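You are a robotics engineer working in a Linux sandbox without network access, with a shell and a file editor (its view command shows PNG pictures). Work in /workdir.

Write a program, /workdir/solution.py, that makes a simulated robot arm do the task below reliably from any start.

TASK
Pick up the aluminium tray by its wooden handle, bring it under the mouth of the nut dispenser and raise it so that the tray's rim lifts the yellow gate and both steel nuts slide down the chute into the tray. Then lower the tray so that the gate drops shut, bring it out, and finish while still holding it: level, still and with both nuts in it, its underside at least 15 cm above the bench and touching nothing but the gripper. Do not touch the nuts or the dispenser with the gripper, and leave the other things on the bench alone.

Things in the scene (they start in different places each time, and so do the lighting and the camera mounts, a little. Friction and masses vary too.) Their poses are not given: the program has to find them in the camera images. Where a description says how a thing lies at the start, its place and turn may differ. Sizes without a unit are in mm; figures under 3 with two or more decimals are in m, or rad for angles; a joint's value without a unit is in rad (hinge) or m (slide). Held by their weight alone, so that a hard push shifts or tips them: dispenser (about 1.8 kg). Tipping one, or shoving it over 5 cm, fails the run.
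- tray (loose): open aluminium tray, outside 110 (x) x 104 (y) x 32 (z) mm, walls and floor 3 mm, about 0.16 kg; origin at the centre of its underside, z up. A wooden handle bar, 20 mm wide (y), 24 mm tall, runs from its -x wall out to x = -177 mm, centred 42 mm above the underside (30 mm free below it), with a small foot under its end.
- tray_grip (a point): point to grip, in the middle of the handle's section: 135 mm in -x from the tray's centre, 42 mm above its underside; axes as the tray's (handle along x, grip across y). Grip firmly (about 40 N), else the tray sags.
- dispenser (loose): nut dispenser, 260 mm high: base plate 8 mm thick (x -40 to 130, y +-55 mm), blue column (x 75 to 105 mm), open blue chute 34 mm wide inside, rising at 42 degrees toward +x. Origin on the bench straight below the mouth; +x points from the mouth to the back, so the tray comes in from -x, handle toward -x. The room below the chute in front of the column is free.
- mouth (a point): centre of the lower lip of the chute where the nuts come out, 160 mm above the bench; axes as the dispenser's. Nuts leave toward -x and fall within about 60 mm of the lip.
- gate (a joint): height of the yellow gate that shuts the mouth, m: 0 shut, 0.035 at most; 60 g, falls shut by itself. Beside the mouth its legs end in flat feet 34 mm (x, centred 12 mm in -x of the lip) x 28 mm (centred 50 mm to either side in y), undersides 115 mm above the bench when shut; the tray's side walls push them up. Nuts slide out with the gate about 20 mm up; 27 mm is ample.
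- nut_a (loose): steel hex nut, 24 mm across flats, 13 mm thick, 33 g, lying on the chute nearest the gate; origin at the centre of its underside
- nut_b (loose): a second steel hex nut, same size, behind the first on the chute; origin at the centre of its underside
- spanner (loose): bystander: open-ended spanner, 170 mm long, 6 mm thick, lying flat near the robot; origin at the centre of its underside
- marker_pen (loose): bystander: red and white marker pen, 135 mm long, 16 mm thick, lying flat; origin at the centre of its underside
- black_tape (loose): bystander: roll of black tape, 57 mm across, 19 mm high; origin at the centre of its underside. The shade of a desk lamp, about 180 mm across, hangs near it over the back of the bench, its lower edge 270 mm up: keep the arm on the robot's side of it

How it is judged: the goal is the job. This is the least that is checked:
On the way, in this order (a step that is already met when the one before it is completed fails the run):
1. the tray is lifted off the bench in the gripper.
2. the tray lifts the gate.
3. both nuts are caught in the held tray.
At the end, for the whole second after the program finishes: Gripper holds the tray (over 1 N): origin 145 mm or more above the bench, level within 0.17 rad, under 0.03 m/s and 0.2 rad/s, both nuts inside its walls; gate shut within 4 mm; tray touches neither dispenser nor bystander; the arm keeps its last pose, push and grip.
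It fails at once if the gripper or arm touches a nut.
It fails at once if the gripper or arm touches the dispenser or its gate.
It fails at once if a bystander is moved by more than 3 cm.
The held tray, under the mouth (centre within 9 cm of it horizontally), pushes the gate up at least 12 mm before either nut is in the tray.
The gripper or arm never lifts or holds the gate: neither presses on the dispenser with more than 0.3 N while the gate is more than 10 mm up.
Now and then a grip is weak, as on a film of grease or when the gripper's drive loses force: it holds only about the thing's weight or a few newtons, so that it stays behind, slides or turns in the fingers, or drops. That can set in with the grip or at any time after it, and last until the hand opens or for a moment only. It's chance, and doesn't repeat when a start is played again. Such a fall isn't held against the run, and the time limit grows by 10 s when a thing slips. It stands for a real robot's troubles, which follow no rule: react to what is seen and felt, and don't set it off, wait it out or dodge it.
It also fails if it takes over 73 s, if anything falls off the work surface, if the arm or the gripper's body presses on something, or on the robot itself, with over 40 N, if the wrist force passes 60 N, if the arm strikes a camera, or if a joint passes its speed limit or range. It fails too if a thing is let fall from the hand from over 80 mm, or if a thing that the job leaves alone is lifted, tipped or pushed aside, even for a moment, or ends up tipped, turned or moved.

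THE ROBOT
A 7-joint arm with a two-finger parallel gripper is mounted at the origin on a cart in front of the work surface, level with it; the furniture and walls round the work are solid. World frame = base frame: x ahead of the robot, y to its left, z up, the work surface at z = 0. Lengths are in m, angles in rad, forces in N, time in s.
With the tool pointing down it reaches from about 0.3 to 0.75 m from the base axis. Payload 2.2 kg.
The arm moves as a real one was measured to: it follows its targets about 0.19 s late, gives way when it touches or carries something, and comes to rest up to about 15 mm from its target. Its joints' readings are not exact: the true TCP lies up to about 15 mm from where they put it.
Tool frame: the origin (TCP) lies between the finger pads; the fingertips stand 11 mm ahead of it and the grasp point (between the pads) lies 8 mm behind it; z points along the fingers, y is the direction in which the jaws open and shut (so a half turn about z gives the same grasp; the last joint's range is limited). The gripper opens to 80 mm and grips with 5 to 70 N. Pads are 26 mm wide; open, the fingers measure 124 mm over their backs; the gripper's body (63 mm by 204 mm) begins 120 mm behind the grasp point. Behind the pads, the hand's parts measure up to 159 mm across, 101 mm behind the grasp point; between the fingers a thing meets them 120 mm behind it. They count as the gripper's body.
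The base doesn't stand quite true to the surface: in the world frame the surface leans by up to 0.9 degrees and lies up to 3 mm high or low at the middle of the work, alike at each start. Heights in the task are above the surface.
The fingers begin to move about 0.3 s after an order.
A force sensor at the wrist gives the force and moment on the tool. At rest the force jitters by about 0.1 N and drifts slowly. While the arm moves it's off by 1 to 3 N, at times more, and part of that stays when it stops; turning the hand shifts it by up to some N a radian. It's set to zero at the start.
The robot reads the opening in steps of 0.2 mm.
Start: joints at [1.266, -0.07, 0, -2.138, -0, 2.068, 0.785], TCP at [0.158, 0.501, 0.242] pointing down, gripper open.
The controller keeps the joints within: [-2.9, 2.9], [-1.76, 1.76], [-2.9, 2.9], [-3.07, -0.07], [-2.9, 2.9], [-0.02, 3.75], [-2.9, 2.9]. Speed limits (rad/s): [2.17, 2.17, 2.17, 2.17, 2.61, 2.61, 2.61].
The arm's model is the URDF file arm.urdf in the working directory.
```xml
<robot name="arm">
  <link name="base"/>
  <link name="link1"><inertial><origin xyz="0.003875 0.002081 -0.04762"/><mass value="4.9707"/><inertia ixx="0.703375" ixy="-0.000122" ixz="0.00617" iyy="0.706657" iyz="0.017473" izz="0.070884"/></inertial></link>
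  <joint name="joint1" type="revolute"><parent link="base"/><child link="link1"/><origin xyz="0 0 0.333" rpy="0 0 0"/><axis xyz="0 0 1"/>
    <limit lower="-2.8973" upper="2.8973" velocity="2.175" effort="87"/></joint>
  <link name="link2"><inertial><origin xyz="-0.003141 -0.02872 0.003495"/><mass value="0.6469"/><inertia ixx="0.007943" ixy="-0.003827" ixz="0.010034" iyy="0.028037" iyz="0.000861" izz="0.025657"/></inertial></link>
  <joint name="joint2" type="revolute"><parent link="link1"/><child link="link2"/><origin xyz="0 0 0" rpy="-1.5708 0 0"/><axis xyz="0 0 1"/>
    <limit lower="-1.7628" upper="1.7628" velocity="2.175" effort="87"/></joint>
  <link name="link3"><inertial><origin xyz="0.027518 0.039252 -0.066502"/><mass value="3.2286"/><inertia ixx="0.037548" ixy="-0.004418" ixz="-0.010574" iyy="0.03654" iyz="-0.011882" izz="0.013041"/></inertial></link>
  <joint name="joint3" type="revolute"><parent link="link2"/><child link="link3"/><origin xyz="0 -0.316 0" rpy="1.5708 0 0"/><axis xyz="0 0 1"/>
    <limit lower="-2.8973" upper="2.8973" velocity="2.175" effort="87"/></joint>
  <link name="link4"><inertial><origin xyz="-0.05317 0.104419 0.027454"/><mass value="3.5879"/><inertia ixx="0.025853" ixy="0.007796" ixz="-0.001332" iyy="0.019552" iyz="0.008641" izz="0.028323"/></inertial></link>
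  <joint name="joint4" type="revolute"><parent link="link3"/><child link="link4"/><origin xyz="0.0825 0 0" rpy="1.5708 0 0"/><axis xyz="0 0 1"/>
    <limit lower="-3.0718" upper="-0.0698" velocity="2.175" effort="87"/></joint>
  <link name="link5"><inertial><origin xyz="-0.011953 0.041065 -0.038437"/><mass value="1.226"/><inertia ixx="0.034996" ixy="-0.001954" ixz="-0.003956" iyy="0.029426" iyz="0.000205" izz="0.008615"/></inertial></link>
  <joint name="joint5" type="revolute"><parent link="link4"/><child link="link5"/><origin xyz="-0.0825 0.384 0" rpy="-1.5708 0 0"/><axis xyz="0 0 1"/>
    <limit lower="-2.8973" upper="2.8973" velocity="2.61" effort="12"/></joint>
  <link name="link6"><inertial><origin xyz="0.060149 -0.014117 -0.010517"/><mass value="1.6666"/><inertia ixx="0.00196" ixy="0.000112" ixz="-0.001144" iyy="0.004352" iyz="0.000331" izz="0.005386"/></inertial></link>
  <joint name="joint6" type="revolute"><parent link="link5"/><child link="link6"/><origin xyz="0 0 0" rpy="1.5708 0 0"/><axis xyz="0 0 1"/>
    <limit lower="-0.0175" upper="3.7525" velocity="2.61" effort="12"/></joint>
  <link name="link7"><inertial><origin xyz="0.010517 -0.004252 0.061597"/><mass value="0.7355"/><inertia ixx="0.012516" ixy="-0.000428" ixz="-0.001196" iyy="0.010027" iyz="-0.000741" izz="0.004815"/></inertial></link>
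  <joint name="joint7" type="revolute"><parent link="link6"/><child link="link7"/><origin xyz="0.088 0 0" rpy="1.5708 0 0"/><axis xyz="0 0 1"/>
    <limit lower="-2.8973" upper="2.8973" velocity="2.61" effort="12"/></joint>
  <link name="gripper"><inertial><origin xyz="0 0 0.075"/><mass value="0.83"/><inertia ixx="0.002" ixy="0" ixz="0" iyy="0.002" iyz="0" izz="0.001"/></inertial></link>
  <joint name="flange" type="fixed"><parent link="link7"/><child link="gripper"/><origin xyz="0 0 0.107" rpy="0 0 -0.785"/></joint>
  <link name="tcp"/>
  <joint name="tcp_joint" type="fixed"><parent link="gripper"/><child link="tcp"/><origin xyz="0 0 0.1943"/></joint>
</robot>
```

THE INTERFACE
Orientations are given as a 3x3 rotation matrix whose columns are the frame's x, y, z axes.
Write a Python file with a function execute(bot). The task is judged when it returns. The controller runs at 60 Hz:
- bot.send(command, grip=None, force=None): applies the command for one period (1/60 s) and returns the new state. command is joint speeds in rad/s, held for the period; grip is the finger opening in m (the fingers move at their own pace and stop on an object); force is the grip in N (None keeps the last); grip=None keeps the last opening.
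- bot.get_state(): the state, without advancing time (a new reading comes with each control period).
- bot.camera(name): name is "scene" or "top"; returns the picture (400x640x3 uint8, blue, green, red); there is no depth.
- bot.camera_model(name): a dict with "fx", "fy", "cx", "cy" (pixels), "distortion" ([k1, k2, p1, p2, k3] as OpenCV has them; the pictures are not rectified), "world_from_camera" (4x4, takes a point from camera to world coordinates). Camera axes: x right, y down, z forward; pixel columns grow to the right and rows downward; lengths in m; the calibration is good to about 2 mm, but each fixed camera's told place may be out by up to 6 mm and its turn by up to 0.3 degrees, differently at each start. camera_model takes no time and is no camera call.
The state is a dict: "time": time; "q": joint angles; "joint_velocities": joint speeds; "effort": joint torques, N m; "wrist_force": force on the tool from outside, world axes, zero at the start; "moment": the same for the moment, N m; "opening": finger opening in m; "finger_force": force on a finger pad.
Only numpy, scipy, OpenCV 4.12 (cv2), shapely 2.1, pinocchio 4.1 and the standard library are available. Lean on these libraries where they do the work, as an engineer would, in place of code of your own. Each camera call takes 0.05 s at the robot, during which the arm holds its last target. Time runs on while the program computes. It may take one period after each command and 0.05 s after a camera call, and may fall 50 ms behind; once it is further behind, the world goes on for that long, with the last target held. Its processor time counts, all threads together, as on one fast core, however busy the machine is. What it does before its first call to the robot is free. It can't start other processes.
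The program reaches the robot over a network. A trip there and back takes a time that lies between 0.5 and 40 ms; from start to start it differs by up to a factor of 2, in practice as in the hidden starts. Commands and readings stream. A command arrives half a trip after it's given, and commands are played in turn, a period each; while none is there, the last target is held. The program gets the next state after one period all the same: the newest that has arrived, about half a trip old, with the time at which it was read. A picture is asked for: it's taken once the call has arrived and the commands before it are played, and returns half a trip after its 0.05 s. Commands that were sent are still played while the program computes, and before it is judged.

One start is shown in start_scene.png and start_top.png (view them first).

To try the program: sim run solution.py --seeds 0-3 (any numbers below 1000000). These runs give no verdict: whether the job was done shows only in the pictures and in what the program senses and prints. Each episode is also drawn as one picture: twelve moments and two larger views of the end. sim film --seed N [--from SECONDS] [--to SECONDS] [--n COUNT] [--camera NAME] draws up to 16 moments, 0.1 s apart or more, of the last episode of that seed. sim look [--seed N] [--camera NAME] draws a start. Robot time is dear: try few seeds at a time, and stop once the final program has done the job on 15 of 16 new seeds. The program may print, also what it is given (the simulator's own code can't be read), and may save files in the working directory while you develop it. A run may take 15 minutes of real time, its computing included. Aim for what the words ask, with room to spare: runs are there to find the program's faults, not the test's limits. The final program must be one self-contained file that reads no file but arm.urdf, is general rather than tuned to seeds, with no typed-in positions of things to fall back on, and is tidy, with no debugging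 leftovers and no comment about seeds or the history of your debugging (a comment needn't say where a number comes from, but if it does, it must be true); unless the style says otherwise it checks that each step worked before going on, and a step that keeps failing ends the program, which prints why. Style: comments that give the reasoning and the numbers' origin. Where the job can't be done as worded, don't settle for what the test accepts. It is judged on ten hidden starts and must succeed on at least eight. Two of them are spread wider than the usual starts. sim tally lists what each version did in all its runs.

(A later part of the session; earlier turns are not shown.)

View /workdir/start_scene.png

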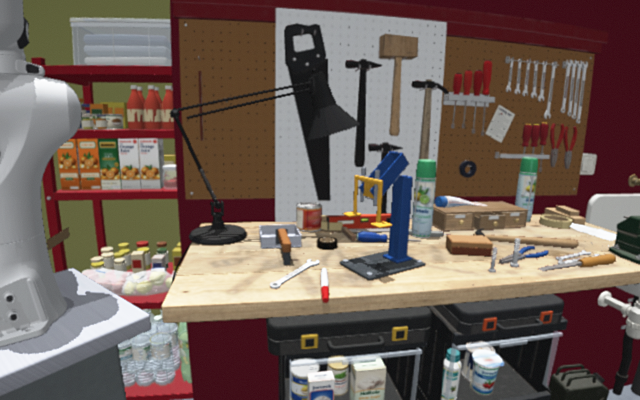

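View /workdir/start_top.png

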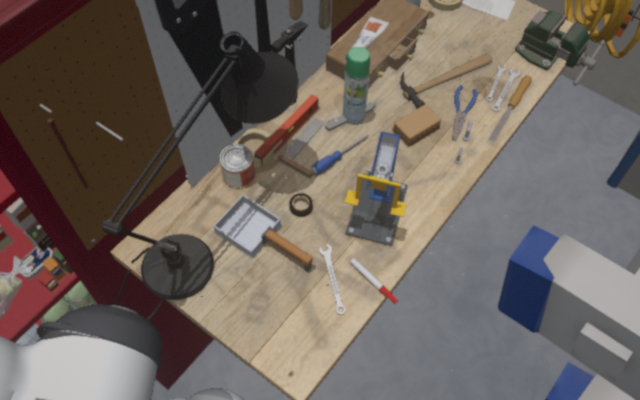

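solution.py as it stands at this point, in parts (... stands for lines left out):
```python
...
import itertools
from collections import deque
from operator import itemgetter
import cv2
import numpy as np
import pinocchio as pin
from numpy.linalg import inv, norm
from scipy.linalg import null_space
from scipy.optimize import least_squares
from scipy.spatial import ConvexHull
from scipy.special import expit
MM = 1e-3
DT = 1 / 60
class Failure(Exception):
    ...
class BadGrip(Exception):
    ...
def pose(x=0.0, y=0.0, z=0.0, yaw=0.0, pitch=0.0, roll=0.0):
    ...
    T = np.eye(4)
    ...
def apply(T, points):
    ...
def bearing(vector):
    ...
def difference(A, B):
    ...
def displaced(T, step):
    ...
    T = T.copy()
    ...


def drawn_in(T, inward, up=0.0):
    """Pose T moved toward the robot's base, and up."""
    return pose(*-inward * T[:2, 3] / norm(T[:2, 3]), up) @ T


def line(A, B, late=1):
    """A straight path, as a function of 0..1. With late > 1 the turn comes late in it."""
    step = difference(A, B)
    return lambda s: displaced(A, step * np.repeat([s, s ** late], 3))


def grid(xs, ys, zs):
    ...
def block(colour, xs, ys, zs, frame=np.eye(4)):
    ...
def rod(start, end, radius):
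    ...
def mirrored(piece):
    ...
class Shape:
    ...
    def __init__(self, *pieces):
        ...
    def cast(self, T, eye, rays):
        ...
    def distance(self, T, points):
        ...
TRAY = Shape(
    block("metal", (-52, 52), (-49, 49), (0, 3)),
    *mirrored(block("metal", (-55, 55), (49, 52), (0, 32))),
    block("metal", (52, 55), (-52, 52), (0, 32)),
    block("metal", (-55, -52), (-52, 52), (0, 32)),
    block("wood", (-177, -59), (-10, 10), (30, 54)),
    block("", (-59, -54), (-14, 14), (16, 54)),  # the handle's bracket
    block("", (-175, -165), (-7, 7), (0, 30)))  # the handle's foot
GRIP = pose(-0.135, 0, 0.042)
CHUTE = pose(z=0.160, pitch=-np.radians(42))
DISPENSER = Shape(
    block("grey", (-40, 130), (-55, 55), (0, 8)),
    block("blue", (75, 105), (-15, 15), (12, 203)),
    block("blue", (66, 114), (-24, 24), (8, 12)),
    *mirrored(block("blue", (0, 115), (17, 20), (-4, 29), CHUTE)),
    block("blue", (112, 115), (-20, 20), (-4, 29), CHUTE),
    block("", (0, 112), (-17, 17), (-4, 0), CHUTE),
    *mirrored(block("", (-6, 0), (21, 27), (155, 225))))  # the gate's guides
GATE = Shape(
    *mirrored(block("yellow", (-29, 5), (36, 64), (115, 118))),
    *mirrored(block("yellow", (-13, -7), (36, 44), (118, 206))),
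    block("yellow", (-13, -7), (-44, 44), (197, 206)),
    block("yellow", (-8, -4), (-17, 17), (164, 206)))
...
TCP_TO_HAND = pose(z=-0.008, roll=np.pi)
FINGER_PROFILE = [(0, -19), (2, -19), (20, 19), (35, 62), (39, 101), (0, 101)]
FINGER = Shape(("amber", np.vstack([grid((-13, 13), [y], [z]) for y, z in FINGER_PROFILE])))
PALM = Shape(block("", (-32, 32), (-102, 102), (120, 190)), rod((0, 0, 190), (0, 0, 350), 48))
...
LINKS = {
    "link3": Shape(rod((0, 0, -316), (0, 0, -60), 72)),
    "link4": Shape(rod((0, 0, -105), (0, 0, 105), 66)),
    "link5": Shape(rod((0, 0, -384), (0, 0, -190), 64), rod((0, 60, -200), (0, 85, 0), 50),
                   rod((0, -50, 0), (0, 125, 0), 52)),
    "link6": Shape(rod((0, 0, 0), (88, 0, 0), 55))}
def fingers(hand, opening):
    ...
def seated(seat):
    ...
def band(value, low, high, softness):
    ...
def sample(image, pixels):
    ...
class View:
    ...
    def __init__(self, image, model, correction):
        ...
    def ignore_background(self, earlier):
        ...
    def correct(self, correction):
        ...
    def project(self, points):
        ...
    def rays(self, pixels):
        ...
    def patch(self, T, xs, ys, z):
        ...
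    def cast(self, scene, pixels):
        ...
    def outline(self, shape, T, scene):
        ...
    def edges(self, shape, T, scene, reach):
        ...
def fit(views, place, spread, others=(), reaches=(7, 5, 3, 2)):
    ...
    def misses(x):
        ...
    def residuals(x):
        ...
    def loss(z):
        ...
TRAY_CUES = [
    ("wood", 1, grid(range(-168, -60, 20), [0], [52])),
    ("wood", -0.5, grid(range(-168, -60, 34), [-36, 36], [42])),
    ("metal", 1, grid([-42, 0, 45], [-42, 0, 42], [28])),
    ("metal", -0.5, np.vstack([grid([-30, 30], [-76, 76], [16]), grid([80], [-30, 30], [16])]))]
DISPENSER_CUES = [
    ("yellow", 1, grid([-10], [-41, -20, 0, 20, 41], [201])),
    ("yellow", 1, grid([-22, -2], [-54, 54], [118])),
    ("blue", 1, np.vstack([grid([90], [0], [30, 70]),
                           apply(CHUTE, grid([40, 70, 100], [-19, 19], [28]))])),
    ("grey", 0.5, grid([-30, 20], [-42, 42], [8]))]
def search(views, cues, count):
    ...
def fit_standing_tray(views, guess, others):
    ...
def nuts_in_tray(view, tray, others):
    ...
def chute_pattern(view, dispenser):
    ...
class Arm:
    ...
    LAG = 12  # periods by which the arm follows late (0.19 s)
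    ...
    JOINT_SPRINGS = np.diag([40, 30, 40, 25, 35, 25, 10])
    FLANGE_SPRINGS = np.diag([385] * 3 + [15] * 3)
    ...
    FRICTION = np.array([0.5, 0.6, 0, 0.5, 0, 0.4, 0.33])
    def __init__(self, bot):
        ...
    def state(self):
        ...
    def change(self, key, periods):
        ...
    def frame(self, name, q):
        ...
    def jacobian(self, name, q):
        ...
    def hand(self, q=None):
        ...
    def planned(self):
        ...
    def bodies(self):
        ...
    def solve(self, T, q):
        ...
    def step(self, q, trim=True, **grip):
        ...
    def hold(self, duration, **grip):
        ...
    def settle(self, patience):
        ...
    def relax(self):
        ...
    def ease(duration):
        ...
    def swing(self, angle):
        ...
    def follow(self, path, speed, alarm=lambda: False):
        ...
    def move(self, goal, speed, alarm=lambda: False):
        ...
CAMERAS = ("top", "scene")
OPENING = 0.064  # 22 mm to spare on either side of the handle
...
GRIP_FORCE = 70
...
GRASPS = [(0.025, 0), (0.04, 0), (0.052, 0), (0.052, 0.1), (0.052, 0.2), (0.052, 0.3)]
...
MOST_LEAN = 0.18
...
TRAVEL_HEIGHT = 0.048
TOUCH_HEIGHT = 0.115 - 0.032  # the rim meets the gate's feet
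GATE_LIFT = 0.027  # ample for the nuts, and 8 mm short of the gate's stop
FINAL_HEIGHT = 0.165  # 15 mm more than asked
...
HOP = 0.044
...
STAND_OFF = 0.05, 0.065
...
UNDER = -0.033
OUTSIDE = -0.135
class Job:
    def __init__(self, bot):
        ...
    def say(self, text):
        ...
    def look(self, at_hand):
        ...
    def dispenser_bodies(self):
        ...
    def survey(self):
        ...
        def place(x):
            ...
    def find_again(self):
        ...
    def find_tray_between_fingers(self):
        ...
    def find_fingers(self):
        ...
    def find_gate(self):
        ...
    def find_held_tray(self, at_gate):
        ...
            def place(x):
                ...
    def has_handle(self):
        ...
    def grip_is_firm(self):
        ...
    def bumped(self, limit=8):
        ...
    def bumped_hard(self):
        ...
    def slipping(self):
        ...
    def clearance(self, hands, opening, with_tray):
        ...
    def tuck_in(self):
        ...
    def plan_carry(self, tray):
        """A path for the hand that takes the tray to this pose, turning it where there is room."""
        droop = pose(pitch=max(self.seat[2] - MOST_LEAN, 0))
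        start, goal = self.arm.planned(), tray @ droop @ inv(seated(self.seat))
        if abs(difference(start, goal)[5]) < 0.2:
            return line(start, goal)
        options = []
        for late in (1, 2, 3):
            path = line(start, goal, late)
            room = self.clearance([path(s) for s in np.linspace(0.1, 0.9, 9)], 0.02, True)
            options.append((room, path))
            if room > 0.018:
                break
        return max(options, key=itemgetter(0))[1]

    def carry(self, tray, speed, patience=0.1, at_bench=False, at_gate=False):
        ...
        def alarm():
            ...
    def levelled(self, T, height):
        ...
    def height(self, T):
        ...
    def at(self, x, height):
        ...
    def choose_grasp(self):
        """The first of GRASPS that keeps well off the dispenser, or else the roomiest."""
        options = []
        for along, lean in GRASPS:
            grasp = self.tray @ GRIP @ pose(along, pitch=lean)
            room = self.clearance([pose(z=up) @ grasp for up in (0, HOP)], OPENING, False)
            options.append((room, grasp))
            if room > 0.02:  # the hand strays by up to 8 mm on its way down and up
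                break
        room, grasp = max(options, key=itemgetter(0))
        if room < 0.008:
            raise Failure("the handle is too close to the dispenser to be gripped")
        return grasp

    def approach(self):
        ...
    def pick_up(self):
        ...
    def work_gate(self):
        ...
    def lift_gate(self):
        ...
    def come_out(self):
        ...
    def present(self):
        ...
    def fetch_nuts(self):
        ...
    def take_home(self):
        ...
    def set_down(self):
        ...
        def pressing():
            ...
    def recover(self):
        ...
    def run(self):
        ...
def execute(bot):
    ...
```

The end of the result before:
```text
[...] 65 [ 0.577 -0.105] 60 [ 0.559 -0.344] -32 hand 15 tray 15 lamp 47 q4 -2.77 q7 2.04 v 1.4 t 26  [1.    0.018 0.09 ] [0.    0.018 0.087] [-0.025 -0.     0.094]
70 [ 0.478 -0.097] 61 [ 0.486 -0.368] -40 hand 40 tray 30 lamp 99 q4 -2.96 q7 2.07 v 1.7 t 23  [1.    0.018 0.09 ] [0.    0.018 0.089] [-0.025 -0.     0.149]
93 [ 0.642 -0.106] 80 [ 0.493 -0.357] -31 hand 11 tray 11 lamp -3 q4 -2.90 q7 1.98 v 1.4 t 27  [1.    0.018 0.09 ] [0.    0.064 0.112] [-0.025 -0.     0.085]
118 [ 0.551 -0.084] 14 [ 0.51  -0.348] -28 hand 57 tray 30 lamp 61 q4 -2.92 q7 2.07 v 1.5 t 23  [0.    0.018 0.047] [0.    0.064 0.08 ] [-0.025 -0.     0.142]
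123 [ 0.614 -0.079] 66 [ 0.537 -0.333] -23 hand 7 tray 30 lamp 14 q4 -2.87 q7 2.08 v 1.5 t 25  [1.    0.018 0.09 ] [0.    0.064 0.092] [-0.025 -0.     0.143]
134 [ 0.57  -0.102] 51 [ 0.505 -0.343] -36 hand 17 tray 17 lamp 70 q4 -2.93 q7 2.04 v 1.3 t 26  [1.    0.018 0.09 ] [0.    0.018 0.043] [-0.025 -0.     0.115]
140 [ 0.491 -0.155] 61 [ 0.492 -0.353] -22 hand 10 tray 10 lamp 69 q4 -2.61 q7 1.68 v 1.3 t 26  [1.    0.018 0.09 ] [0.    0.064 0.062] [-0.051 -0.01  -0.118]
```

```bash
cd /workdir; python3 - <<'E'
s=open("solution.py").read()
def rep(a,b,n=1):
    global s
    assert s.count(a)==n,(a,s.count(a)); s=s.replace(a,b)
def between(a,b,new):
    global s
    i=s.index(a);j=s.index(b,i);s=s[:i]+new+s[j:]
between("def line(A, B","def grid(",'''def line(A, B, late=1, bow=np.zeros(3)):
    """A path from A to B, as a function of 0..1.

    With late > 1 the turn comes late in it; `bow` moves its middle off the straight line.
    """
    step = difference(A, B)
    return lambda s: displaced(A, np.r_[s * step[:3] + 4 * s * (1 - s) * bow, s ** late * step[3:]])


''')
between("        options = []\n        for late in","        return max(options, key=itemgetter(0))[1]",'''        away = (line(start, goal)(0.5) - self.dispenser)[:3, 3] * [1, 1, 0]
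        options = []
        for bow, late in itertools.product((0, 0.025, 0.05), (1, 2)):
            path = line(start, goal, late, bow * away / norm(away))
            room = self.clearance([path(s) for s in np.linspace(0.06, 0.9, 14)], 0.02, True)
            options.append((room, path))
            if room > 0.025:  # at speed the hand strays by up to 10 mm
                break
''')
rep('"""A path for the hand that takes the tray to this pose, turning it where there is room."""','"""A path for the hand that takes the tray to this pose; a turn gets room to be made in."""')
open("solution.py","w").write(s)
E
OMP_NUM_THREADS=1 python3 mock.py 150; cat solution.py; awk 'length>100' solution.py
```

```text
11 [ 0.613 -0.065] 93 [ 0.576 -0.341] -37 hand 42 tray 26 lamp -6 q4 -2.74 q7 2.08 v 1.6 t 24  [1.    0.018 0.09 ] [0.    0.064 0.112] [-0.025 -0.     0.119]
14 [ 0.642 -0.12 ] 82 [ 0.537 -0.384] -22 hand 35 tray 28 lamp -2 q4 -2.79 q7 2.10 v 1.6 t 26  [1.    0.018 0.09 ] [0.    0.064 0.107] [-0.025 -0.     0.17 ]
18 [ 0.555 -0.033] 32 [ 0.506 -0.345] -33 hand 65 tray 30 lamp 46 q4 -2.93 q7 2.05 v 1.3 t 23  [0.    0.018 0.043] [0.    0.064 0.087] [-0.025 -0.     0.122]
55 [ 0.637 -0.127] 78 [ 0.609 -0.393] -44 hand 37 tray 24 lamp 6 q4 -2.61 q7 2.08 v 1.4 t 26  [1.    0.018 0.09 ] [0.    0.064 0.1  ] [-0.025 -0.     0.119]
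62 [ 0.591 -0.092] 64 [ 0.499 -0.365] -37 hand 36 tray 29 lamp 26 q4 -2.94 q7 2.09 v 1.4 t 24  [1.    0.018 0.09 ] [0.    0.018 0.089] [-0.025 -0.     0.156]
70 [ 0.478 -0.097] 61 [ 0.486 -0.368] -40 hand 40 tray 30 lamp 99 q4 -2.96 q7 2.07 v 1.7 t 23  [1.    0.018 0.09 ] [0.    0.018 0.089] [-0.025 -0.     0.149]
93 [ 0.642 -0.106] 80 [ 0.493 -0.357] -31 hand 29 tray 28 lamp -3 q4 -2.90 q7 1.98 v 1.4 t 25  [1.    0.018 0.09 ] [0.    0.064 0.112] [-0.025 -0.     0.085]
118 [ 0.551 -0.084] 14 [ 0.51  -0.348] -28 hand 57 tray 30 lamp 61 q4 -2.92 q7 2.07 v 1.5 t 23  [0.    0.018 0.047] [0.    0.064 0.08 ] [-0.025 -0.     0.142]
134 [ 0.57  -0.102] 51 [ 0.505 -0.343] -36 hand 25 tray 25 lamp 70 q4 -2.93 q7 2.04 v 1.3 t 24  [1.    0.018 0.09 ] [0.    0.018 0.043] [-0.025 -0.     0.115]
"""Catch two nuts from a gated dispenser in a hand-held tray.

The tray, the dispenser, its gate and the robot's own fingers are all located the same way: a
model made of convex pieces is fitted to the colour edges in both cameras at once. The cameras'
and the joints' errors (each up to about 15 mm at the work) then drop out, because only the poses
of these things relative to each other are used. That matters, as the tray's side walls have to
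meet the gate's 28 mm feet, which leaves 13 mm to either side.

Every move is followed by a look. A tray that has slipped is set down, found and gripped anew.
"""
import itertools
from collections import deque
from operator import itemgetter

import cv2
import numpy as np
import pinocchio as pin
from numpy.linalg import inv, norm
from scipy.linalg import null_space
from scipy.optimize import least_squares
from scipy.spatial import ConvexHull
from scipy.special import expit

MM = 1e-3
DT = 1 / 60


class Failure(Exception):
    """The job cannot go on."""


class BadGrip(Exception):
    """The tray is not properly in the fingers and has to be gripped anew."""


# ---------------------------------------------------------------- geometry

def pose(x=0.0, y=0.0, z=0.0, yaw=0.0, pitch=0.0, roll=0.0):
    """A 4x4 transform. Positive pitch puts the +x end down."""
    T = np.eye(4)
    T[:3, :3] = pin.rpy.rpyToMatrix(float(roll), float(pitch), float(yaw))
    T[:3, 3] = x, y, z
    return T


def apply(T, points):
    return np.asarray(points) @ T[:3, :3].T + T[:3, 3]


def bearing(vector):
    return np.arctan2(vector[1], vector[0])


def difference(A, B):
    """Shift and rotation vector, in world axes, that take pose A to pose B."""
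    return np.r_[B[:3, 3] - A[:3, 3], pin.log3(B[:3, :3] @ A[:3, :3].T)]


def displaced(T, step):
    """Pose T shifted, and turned about its own origin: the reverse of difference()."""
    T = T.copy()
    T[:3, 3] += step[:3]
    T[:3, :3] = pin.exp3(step[3:]) @ T[:3, :3]
    return T


def drawn_in(T, inward, up=0.0):
    """Pose T moved toward the robot's base, and up."""
    return pose(*-inward * T[:2, 3] / norm(T[:2, 3]), up) @ T


def line(A, B, late=1, bow=np.zeros(3)):
    """A path from A to B, as a function of 0..1.

    With late > 1 the turn comes late in it; `bow` moves its middle off the straight line.
    """
    step = difference(A, B)
    return lambda s: displaced(A, np.r_[s * step[:3] + 4 * s * (1 - s) * bow, s ** late * step[3:]])


def grid(xs, ys, zs):
    """All combinations of the given coordinates: mm in, m out."""
    return np.array(list(itertools.product(xs, ys, zs))) * MM


def block(colour, xs, ys, zs, frame=np.eye(4)):
    return colour, apply(frame, grid(xs, ys, zs))


def rod(start, end, radius):
    """An eight-sided prism (mm), standing in for a round part of the arm."""
    start, end, turns = np.array(start), np.array(end), np.arange(8) * np.pi / 4
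    ring = radius * np.c_[np.cos(turns), np.sin(turns)] @ null_space([end - start]).T
    return "", np.vstack([start + ring, end + ring]) * MM


def mirrored(piece):
    """The piece and its twin on the other side of y = 0."""
    return piece, (piece[0], piece[1] * [1, -1, 1])


class Shape:
    """A rigid body made of convex pieces, each given as (colour, corners).

    Pieces whose colour is "" hide what is behind them, but their own outline is not looked for.
    """

    def __init__(self, *pieces):
        self.colours = np.array([colour for colour, _ in pieces])
        planes, points, tangents, colours = [], [], [], []
        for colour, corners in pieces:
            faces = np.unique(ConvexHull(corners).equations.round(6), axis=0)
            planes.append(faces)
            on_face = np.abs(corners @ faces[:, :3].T + faces[:, 3]) < 1e-5
            for i, j in itertools.combinations(range(len(corners)), 2):
                if np.sum(on_face[i] & on_face[j]) >= 2:  # two faces meet in an edge
                    edge = corners[j] - corners[i]
                    count = int(norm(edge) / (5 * MM) + 0.01)  # 5 mm is about two pixels
                    points += [corners[i] + edge * (k + 0.5) / count for k in range(count)]
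                    tangents += [edge / norm(edge)] * count
                    colours += [colour] * count
        most = max(map(len, planes))
        self.planes = np.array([np.resize(faces, (most, 4)) for faces in planes])
        self.points, self.tangents, self.point_colours = map(np.array, (points, tangents, colours))

    def cast(self, T, eye, rays):
        """Depth at which each ray enters each piece of the body at T; inf where it misses."""
        planes = self.planes @ inv(T)
        slope = planes[..., :3] @ rays.T
        depth = -(planes @ np.r_[eye, 1])[..., None] / (slope + 1e-12)
        enter = np.where(slope < 0, depth, 0).max(1)
        leave = np.where(slope < 0, np.inf, depth).min(1)
        return np.where(enter < leave, enter, np.inf)

    def distance(self, T, points):
        """A lower bound on the distance from the body at T to the nearest of the points."""
        planes = self.planes @ inv(T)
        return (planes[..., :3] @ points.T + planes[..., 3:]).max(1).min()


# Sizes in mm. They are the task's where it gives them; the others were measured in the pictures.
TRAY = Shape(
    block("metal", (-52, 52), (-49, 49), (0, 3)),
    *mirrored(block("metal", (-55, 55), (49, 52), (0, 32))),
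    block("metal", (52, 55), (-52, 52), (0, 32)),
    block("metal", (-55, -52), (-52, 52), (0, 32)),
    block("wood", (-177, -59), (-10, 10), (30, 54)),
    block("", (-59, -54), (-14, 14), (16, 54)),  # the handle's bracket
    block("", (-175, -165), (-7, 7), (0, 30)))  # the handle's foot
GRIP = pose(-0.135, 0, 0.042)
CHUTE = pose(z=0.160, pitch=-np.radians(42))
DISPENSER = Shape(
    block("grey", (-40, 130), (-55, 55), (0, 8)),
    block("blue", (75, 105), (-15, 15), (12, 203)),
    block("blue", (66, 114), (-24, 24), (8, 12)),
    *mirrored(block("blue", (0, 115), (17, 20), (-4, 29), CHUTE)),
    block("blue", (112, 115), (-20, 20), (-4, 29), CHUTE),
    block("", (0, 112), (-17, 17), (-4, 0), CHUTE),
    *mirrored(block("", (-6, 0), (21, 27), (155, 225))))  # the gate's guides
GATE = Shape(
    *mirrored(block("yellow", (-29, 5), (36, 64), (115, 118))),
    *mirrored(block("yellow", (-13, -7), (36, 44), (118, 206))),
    block("yellow", (-13, -7), (-44, 44), (197, 206)),
    block("yellow", (-8, -4), (-17, 17), (164, 206)))

# The hand frame has its origin at the grasp point and z up the fingers toward the wrist, so that
# it coincides with GRIP when the handle is held as it should be.
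TCP_TO_HAND = pose(z=-0.008, roll=np.pi)
FINGER_PROFILE = [(0, -19), (2, -19), (20, 19), (35, 62), (39, 101), (0, 101)]
FINGER = Shape(("amber", np.vstack([grid((-13, 13), [y], [z]) for y, z in FINGER_PROFILE])))
PALM = Shape(block("", (-32, 32), (-102, 102), (120, 190)), rod((0, 0, 190), (0, 0, 350), 48))
# The arm is pale grey like the tray, so the fit has to know what it hides.
LINKS = {
    "link3": Shape(rod((0, 0, -316), (0, 0, -60), 72)),
    "link4": Shape(rod((0, 0, -105), (0, 0, 105), 66)),
    "link5": Shape(rod((0, 0, -384), (0, 0, -190), 64), rod((0, 60, -200), (0, 85, 0), 50),
                   rod((0, -50, 0), (0, 125, 0), 52)),
    "link6": Shape(rod((0, 0, 0), (88, 0, 0), 55))}


def fingers(hand, opening):
    return [(FINGER, hand @ pose(yaw=side) @ pose(y=opening / 2)) for side in (0, np.pi)]


def seated(seat):
    """The tray in the hand frame.

    The flat pads leave it three freedoms: seat = (slide along x, slide along z, pitch).
    """
    return pose(seat[0], 0, seat[1], pitch=seat[2]) @ inv(GRIP)


# ---------------------------------------------------------------- vision

def band(value, low, high, softness):
    return expit((value - low) / softness) * expit((high - value) / softness)


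def sample(image, pixels):
    return cv2.remap(image, pixels.astype(np.float32), None, cv2.INTER_LINEAR)


class View:
    """An undistorted picture, its camera, and how well each pixel matches each colour (0..1)."""

    def __init__(self, image, model, correction):
        self.K = np.array([[model["fx"], 0, model["cx"]], [0, model["fy"], model["cy"]], [0, 0, 1]])
        self.told = np.array(model["world_from_camera"], float)
        self.correct(correction)
        self.image = cv2.undistort(image, self.K, np.array(model["distortion"], float))
        bgr = self.image.astype(np.float32)
        # Hue (degrees) and saturation hardly change in shadow. As measured in the pictures:
        # gate 38-60 and over 0.55, handle 24-31 and about 0.55, fingers 34-38 and about 0.65,
        # tray and base plate grey or bluish. The bench is as warm in hue, but at only 0.3.
        hue, sat, value = cv2.split(cv2.cvtColor(bgr, cv2.COLOR_BGR2HSV))
        self.maps = {
            "yellow": band(hue, 38, 66, 1.5) * expit((sat - 0.45) / 0.04),
            "wood": band(hue, 15, 34, 1.5) * expit((sat - 0.40) / 0.03),
            "amber": band(hue, 32, 46, 1) * expit((sat - 0.46) / 0.03),
            "blue": band(hue, 195, 245, 4) * expit((sat - 0.35) / 0.05),
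            "grey": np.maximum(expit((0.14 - sat) / 0.02),
                               band(hue, 150, 300, 10) * expit((0.3 - sat) / 0.03))}
        self.maps["metal"] = self.maps["grey"] * expit((value - 50) / 6)  # not the black things
        # Edges are placed mostly by colour, with little weight on brightness, which shadows own.
        b, g, r = cv2.split(bgr)
        self.tone = cv2.merge([r - b, 1.5 * (g - (r + b) / 2), 0.05 * (r + g + b)])

    def ignore_background(self, earlier):
        """Look for the hand and the held tray only where the picture differs from `earlier`.

        They are otherwise lost against the pegboards, which are of the same grey and brown.
        """
        now, then = self.image.astype(np.float32), earlier.image.astype(np.float32)
        exposure = np.median((now[::8, ::8] + 1) / (then[::8, ::8] + 1))
        change = cv2.GaussianBlur(np.abs(now - exposure * then), (3, 3), 0.6)
        moved = expit(np.maximum.reduce(cv2.split(change)) - 6)  # the noise is 1 to 2 levels
        for colour in ("metal", "wood", "amber"):
            self.maps[colour] = self.maps[colour] * moved

    def correct(self, correction):
        self.T = displaced(self.told, correction)
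        self.eye = self.T[:3, 3]
        self.P = self.K @ inv(self.T)[:3]

    def project(self, points):
        scaled = points @ self.P[:, :3].T + self.P[:, 3]
        return scaled[..., :2] / scaled[..., 2:]

    def rays(self, pixels):
        """Directions through the pixels, scaled to a depth of 1."""
        return np.c_[pixels, np.ones(len(pixels))] @ (self.T[:3, :3] @ inv(self.K)).T

    def patch(self, T, xs, ys, z):
        """Log brightness on a grid (mm) in the plane z of frame T, and the grid's pixels."""
        pixels = self.project(apply(T, grid(xs, ys, [z]))).reshape(len(xs), len(ys), 2)
        return np.log(sample(self.image.astype(np.float32), pixels).mean(2) + 10), pixels

    def cast(self, scene, pixels):
        """Depth and colour of the first piece of the scene [(shape, pose)] behind each pixel."""
        rays = self.rays(pixels)
        hits = np.vstack([shape.cast(T, self.eye, rays) for shape, T in scene])
        depth = hits.min(0)
        colours = np.concatenate([shape.colours for shape, _ in scene])
        return depth, np.where(np.isfinite(depth), colours[hits.argmin(0)], "")

    def outline(self, shape, T, scene):
        """The body's visible edge points at which its colour ends.

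        Returns them in the body's frame and as pixels, with outward normals and colours.
        """
        keep = shape.point_colours != ""
        points, colours = shape.points[keep], shape.point_colours[keep]
        world = apply(T, points)
        pixels = self.project(world)
        along = self.project(apply(T, points + MM * shape.tangents[keep])) - pixels
        normals = along[:, ::-1] * [1, -1] / (norm(along, axis=1, keepdims=True) + 1e-9)
        depth = (world - self.eye) @ self.T[:3, 2]
        inside, outside = [], []
        for side in (-0.5, 0.5):
            hit, colour = self.cast(scene, pixels + side * normals)
            inside.append((colour == colours) & (np.abs(hit - depth) < 8 * MM))
            outside.append((colour != colours) & (hit > depth - 3 * MM))
        flipped = inside[1] & outside[0]
        normals[flipped] *= -1
        keep = flipped | (inside[0] & outside[1])
        return points[keep], pixels[keep], normals[keep], colours[keep]

    def edges(self, shape, T, scene, reach):
        """Look up to `reach` pixels across the expected outline for the real one.

        Returns the points found (body frame), their pixels and normals, and the number sought.
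        """
        points, pixels, normals, colours = self.outline(shape, T, scene)
        if not len(points):
            return points, pixels, normals, 0
        steps = np.arange(-reach - 1.5, reach + 1.51, 0.25)
        lines = pixels[:, None] + steps[:, None] * normals[:, None]
        match = np.zeros(lines.shape[:2])
        for colour in set(colours):
            match[colours == colour] = sample(self.maps[colour], lines[colours == colour])
        # The colour has to end there (judged over 3 pixels, the width of the blur);
        # the steepest change of tone (over 1 pixel) then says exactly where.
        tone = sample(self.tone, lines)
        drop = np.clip(match[:, :-12] - match[:, 12:], 0, 1)
        slope = norm(tone[:, 8:-4] - tone[:, 4:-8], axis=2)
        steps = steps[6:-6]
< truncated lines 316-747 >
... share < 0.25:
            self.tray = hand @ seated(self.seat)
            raise BadGrip("the tray is not to be seen in the hand")
        slid, turned = norm(seat[:2] - self.seat[:2]), abs(seat[2] - self.seat[2])
        self.arm.error, self.seat = self.arm.error + error, seat
        self.tray = self.arm.hand() @ seated(seat)
        # Looks agree to about 3 mm and 0.03 rad. The nuts' landing turns even a firmly held tray;
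        # one that has swung from its travel height to the bench has turned by over 0.3 rad.
        if slid > 0.008 or turned > (0.2 if at_gate else 0.1):
            raise BadGrip("the tray has slipped in the fingers")

    # ---- feeling

    def has_handle(self):
        """The pads touch something about as wide as the handle (20 mm)."""
        return 0.012 < self.arm.state["opening"] < 0.026 and self.arm.state["finger_force"] > 0.2

    def grip_is_firm(self):
        return self.has_handle() and self.arm.state["finger_force"] > GRIP_FORCE / 2

    def bumped(self, limit=8):
        """Slow moves alone change the force by up to about 3 N."""
        return norm(self.arm.change("wrist_force", 20)) > limit

    def bumped_hard(self):
        """Fast turns alone change the force by up to about 9 N."""
        return self.bumped(15)

    def slipping(self):
        """The tray hangs about 0.13 N m on the wrist. In a slip that goes at once, and the tray then
        knocks on the bench; moving alone changes the moment more smoothly."""
        return not -0.085 < self.arm.change("moment", 6)[1] < 0.12

    # ---- moving

    def clearance(self, hands, opening, with_tray):
        """The least room between the dispenser and the hand (and tray) at these poses."""
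        parts = [(PALM, np.eye(4)), *fingers(np.eye(4), opening)]
        parts += [(TRAY, seated(self.seat))] * with_tray
        rooms = []
        # Both ways round, as an edge of either may face a flat side of the other.
        for these, those, frames in ((parts, self.dispenser_bodies(), hands),
                                     (self.dispenser_bodies(), parts, inv(hands))):
            points = np.vstack([apply(T, shape.points[::3]) for shape, T in these])
            points = np.vstack([apply(frame, points) for frame in frames])
            rooms += [shape.distance(T, points) for shape, T in those]
        return min(rooms)

    def tuck_in(self):
        """Go where the hand can swing about the base: inside the lamp, above the dispenser."""
        angle = bearing(self.arm.planned()[:3, 3])
        if not self.arm.move(pose(yaw=angle) @ pose(0.32, 0, 0.30), 0.25, self.bumped_hard):
            raise Failure("the hand met something on its way back")

    def plan_carry(self, tray):
        """A path for the hand that takes the tray to this pose; a turn gets room to be made in."""
        droop = pose(pitch=max(self.seat[2] - MOST_LEAN, 0))
        start, goal = self.arm.planned(), tray @ droop @ inv(seated(self.seat))
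        if abs(difference(start, goal)[5]) < 0.2:
            return line(start, goal)
        away = (line(start, goal)(0.5) - self.dispenser)[:3, 3] * [1, 1, 0]
        options = []
        for bow, late in itertools.product((0, 0.025, 0.05), (1, 2)):
            path = line(start, goal, late, bow * away / norm(away))
            room = self.clearance([path(s) for s in np.linspace(0.06, 0.9, 14)], 0.02, True)
            options.append((room, path))
            if room > 0.025:  # at speed the hand strays by up to 10 mm
                break
        return max(options, key=itemgetter(0))[1]

    def carry(self, tray, speed, patience=0.1, at_bench=False, at_gate=False):
        """Take the held tray to a pose and look at it there.

        It stops and looks as soon as something feels wrong, so as not to drag a slipped tray over
        the bench. Leaving the bench and working the gate jolt the wrist as much as a slip does,
        but as these moves are vertical they can do without the moment.
        """
        def alarm():
            return (self.bumped() or not self.grip_is_firm()
                    or not (at_bench or at_gate) and self.slipping())

        for _ in range(5):
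            arrived = self.arm.follow(self.plan_carry(tray), speed, alarm)
            if arrived:
                self.arm.settle(patience)
            else:
                self.say("stopped to look, as something felt wrong")
            if not self.has_handle():
                raise BadGrip("the tray is out of the fingers")
            self.find_held_tray(at_gate)
            if not self.grip_is_firm():
                raise BadGrip("the fingers have lost their force")
            if norm(difference(self.arm.hand(), self.arm.planned())[:3]) > 0.015:
                raise Failure("something holds the tray back")
            if arrived:
                return
        raise Failure("the tray keeps meeting something")

    def levelled(self, T, height):
        """Pose T made level with the bench, at this height above it."""
        local = inv(self.dispenser) @ T
        return self.dispenser @ pose(*local[:2, 3], height, bearing(local[:3, 0]))

    def height(self, T):
        return (inv(self.dispenser) @ T)[2, 3]

    def at(self, x, height):
        """A level pose of the tray on the dispenser's centre line."""
        return self.dispenser @ pose(x, 0, height)

    # ---- the steps

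    def choose_grasp(self):
        """The first of GRASPS that keeps well off the dispenser, or else the roomiest."""
        options = []
        for along, lean in GRASPS:
            grasp = self.tray @ GRIP @ pose(along, pitch=lean)
            room = self.clearance([pose(z=up) @ grasp for up in (0, HOP)], OPENING, False)
            options.append((room, grasp))
            if room > 0.02:  # the hand strays by up to 8 mm on its way down and up
                break
        room, grasp = max(options, key=itemgetter(0))
        if room < 0.008:
            raise Failure("the handle is too close to the dispenser to be gripped")
        return grasp

    def approach(self):
        """Bring the open hand from its tucked-in pose to just above the handle."""
        arm = self.arm
        grasp = self.choose_grasp()
        arm.swing(bearing(grasp[:3, 3]))
        arm.hold(DT, grip=OPENING)
        if not arm.move(drawn_in(grasp, *STAND_OFF), 0.18, self.bumped_hard):
            raise Failure("the hand met something on its way to the handle")
        arm.settle(0.1)
        if not self.find_fingers():
            raise Failure("the fingers were not found in the pictures")
        if not arm.move(pose(z=HOP) @ grasp, 0.08, self.bumped):
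            raise Failure("the hand met something over the handle")
        arm.settle(0.1)

    def pick_up(self):
        arm = self.arm
        self.stood = self.tray
        grasp = self.choose_grasp()
        for _ in range(3):
            if not arm.move(grasp, 0.06, self.bumped):
                raise BadGrip("the fingers met something on the way down")
            arm.settle(0.7)
            self.find_fingers()
            if norm(difference(arm.hand(), grasp)[:3]) < 0.005:
                break
        else:
            raise BadGrip("the fingers did not come to the handle")
        arm.hold(0.95, grip=0, force=GRIP_FORCE)  # 0.3 s before they start, 0.5 s to close
        offset = inv(arm.hand()) @ self.tray @ GRIP
        self.seat = np.array([offset[0, 3], offset[2, 3], np.arcsin(-offset[2, 0])])
        if not self.grip_is_firm():
            raise BadGrip("the fingers have no firm grip")
        self.carry(self.levelled(self.tray, TRAVEL_HEIGHT), 0.07, at_bench=True)
        self.say("the tray is lifted")

    def work_gate(self):
        """Bring the tray under the mouth, let the nuts out and shut the gate again."""
        self.come_out()
        self.carry(self.at(OUTSIDE, TRAVEL_HEIGHT), 0.13)
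        ready = self.at(UNDER, TOUCH_HEIGHT - 0.015)
        for _ in range(3):
            self.carry(ready, 0.09, patience=0.7)
            if norm(difference(self.tray, ready)[:2]) < 0.006:  # half of what the feet allow
                break
        else:
            raise Failure("the tray could not be lined up under the gate")

        for _ in range(2):  # a gate that stays up has a nut under it, which a second lift frees
            self.lift_gate()
            self.carry(ready, 0.055, at_gate=True)
            if self.gate < 0.003:
                self.say("the gate is shut")
                return
        raise Failure("the gate does not drop shut")

    def lift_gate(self):
        """One brisk stroke, as the first nut can start to slide with the gate only half way up.

        The nuts' landing may knock the tray's nose down; a second move then brings it back.
        """
        extra = 0.0
        for _ in range(3):
            self.carry(self.at(UNDER, TOUCH_HEIGHT + GATE_LIFT + extra), 0.065, 0.3, at_gate=True)
            if self.gate > GATE_LIFT - 0.004:
                break
            # Make up for a misjudged rim, but never by so much that the gate could meet its stop.
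            under_feet = max(self.height(self.tray @ pose(x - UNDER)) for x in (-0.029, 0.005))
            extra = np.clip(under_feet - TOUCH_HEIGHT - self.gate, 0, 0.003)
        self.say(f"the gate is {self.gate / MM:.0f} mm up")
        self.arm.hold(0.5)  # with the settling and the look, over a second for the nuts to slide
        self.strokes += 1

    def come_out(self):
        """If the tray is under the gate, draw it straight back."""
        x, y = (inv(self.dispenser) @ self.tray)[:2, 3]
        if x > OUTSIDE + 0.02 and abs(y) < 0.06:
            back = self.dispenser[:3, 0] * (OUTSIDE - x)
            self.carry(self.levelled(pose(*back) @ self.tray, TRAVEL_HEIGHT), 0.09)

    def present(self):
        """Raise the tray, turned from behind the hand so that the top camera can see into it."""
        self.come_out()
        goal = drawn_in(self.at(OUTSIDE, FINAL_HEIGHT), 0.05)  # and so away from the lamp
        sight = bearing(goal[:3, 3] - self.views[0].eye)
        goal = self.levelled(pose(*goal[:3, 3], sight - np.radians(75)), FINAL_HEIGHT)
        for _ in range(2):
            self.carry(goal, 0.1)
            miss = difference(self.tray, goal)
            if miss[2] < 0.007 and norm(miss[3:5]) < 0.08:  # half of the margins
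                return
        raise BadGrip("the tray sits too crooked to be held level")

    def fetch_nuts(self):
        """Work the gate, a second time if a nut has stayed behind, and end up presenting them."""
        if not self.strokes:
            self.work_gate()
        while True:
            self.present()
            top = self.views[0]
            count = nuts_in_tray(top, self.tray, self.arm.bodies())
            chute_is_empty = chute_pattern(top, self.dispenser) < self.loaded_chute / 2
            self.say(f"nuts made out in the tray: {count}; "
                     f"the chute looks {'empty' if chute_is_empty else 'occupied'}")
            if count == 2 or chute_is_empty:
                return count
            if self.strokes > 1 or self.arm.state["time"] > 50:  # another round takes about 18 s
                raise Failure("a nut stays in the chute")
            self.work_gate()

    def take_home(self):
        """Carry a slipped tray back to its first place, if the grip holds again.

        Anywhere else it might come to stand on a bystander, and the pen rolls.
        """
        if norm(difference(self.tray, self.home)[:2]) < 0.02 or not self.grip_is_firm():
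            return
        try:
            # The look after this lift shows whether the grip does hold.
            self.carry(self.levelled(self.tray, TRAVEL_HEIGHT), 0.07, at_bench=True)
            self.come_out()
            self.carry(self.at(OUTSIDE, TRAVEL_HEIGHT), 0.13)
            self.carry(self.levelled(self.home, TRAVEL_HEIGHT), 0.13)
        except BadGrip as reason:
            self.say(f"{reason}: it has to go down here")

    def set_down(self):
        """Lower the tray until its nose is on the bench, and then in an arc about the nose, so
        that it turns level in the pads and does not slide."""
        arm = self.arm
        unloaded = np.median([state["wrist_force"][2] for state in arm.states])

        def pressing():
            # The bench takes the tray's weight, and about 4 N more to turn it in a firm grip.
            return np.median([state["wrist_force"][2] for state in arm.states][-5:]) > unloaded + 7

        to_nose = seated(self.seat) @ pose(0.055)
        nose = arm.planned() @ to_nose
        self.tray = self.levelled(nose, 0) @ pose(-0.055)
        drop = max(self.height(nose) - 0.002, 0)
        if arm.move(pose(z=-drop) @ arm.planned(), 0.035, pressing):
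            start = arm.planned()
            tilt = line(start @ to_nose, self.levelled(start @ to_nose, 0.002))
            arm.follow(lambda s: pose(*difference(start, tilt(s) @ inv(to_nose))[:3]) @ start,
                       0.035, pressing)
            arm.hold(0.3)
        arm.relax()  # or a tray that rests on something would be flicked away as it is let go

    def recover(self):
        """Let go of the tray and get the open hand back to its handle."""
        arm = self.arm
        has_moved = norm(difference(self.tray, self.stood)[:3]) > 0.004
        if has_moved:
            self.take_home()
        was_held = self.has_handle()
        if was_held and has_moved:
            self.set_down()
        arm.hold(0.9, grip=OPENING)
        if was_held and self.find_tray_between_fingers():
            return
        here = arm.planned()
        for goal in (pose(z=HOP) @ here, drawn_in(here, *STAND_OFF)):
            if not arm.move(goal, 0.12, self.bumped):
                raise Failure("the hand is caught on something")
        self.tuck_in()
        arm.swing(bearing(here[:3, 3]) + 0.9)  # out of the top camera's way
        self.find_again()
        self.approach()

    def run(self):
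        self.survey()
        self.tuck_in()
        self.approach()
        for tries_left in (3, 2, 1, 0):  # the time allows no more grips than this
            try:
                self.pick_up()
                count = self.fetch_nuts()
                break
            except BadGrip as reason:
                if not tries_left:
                    if self.has_handle():
                        self.set_down()
                    raise Failure(f"the grip keeps failing ({reason})") from None
                self.say(f"{reason}: gripping anew")
                self.recover()
        self.say(f"finished, holding the tray {self.height(self.tray) / MM:.0f} mm up"
                 + ("" if count == 2 else "; that both nuts are in it is not confirmed"))


def execute(bot):
    job = Job(bot)
    try:
        job.run()
    except Failure as reason:
        job.say(f"giving up: {reason}")
        """The tray hangs about 0.13 N m on the wrist. In a slip that goes at once, and the tray then
```

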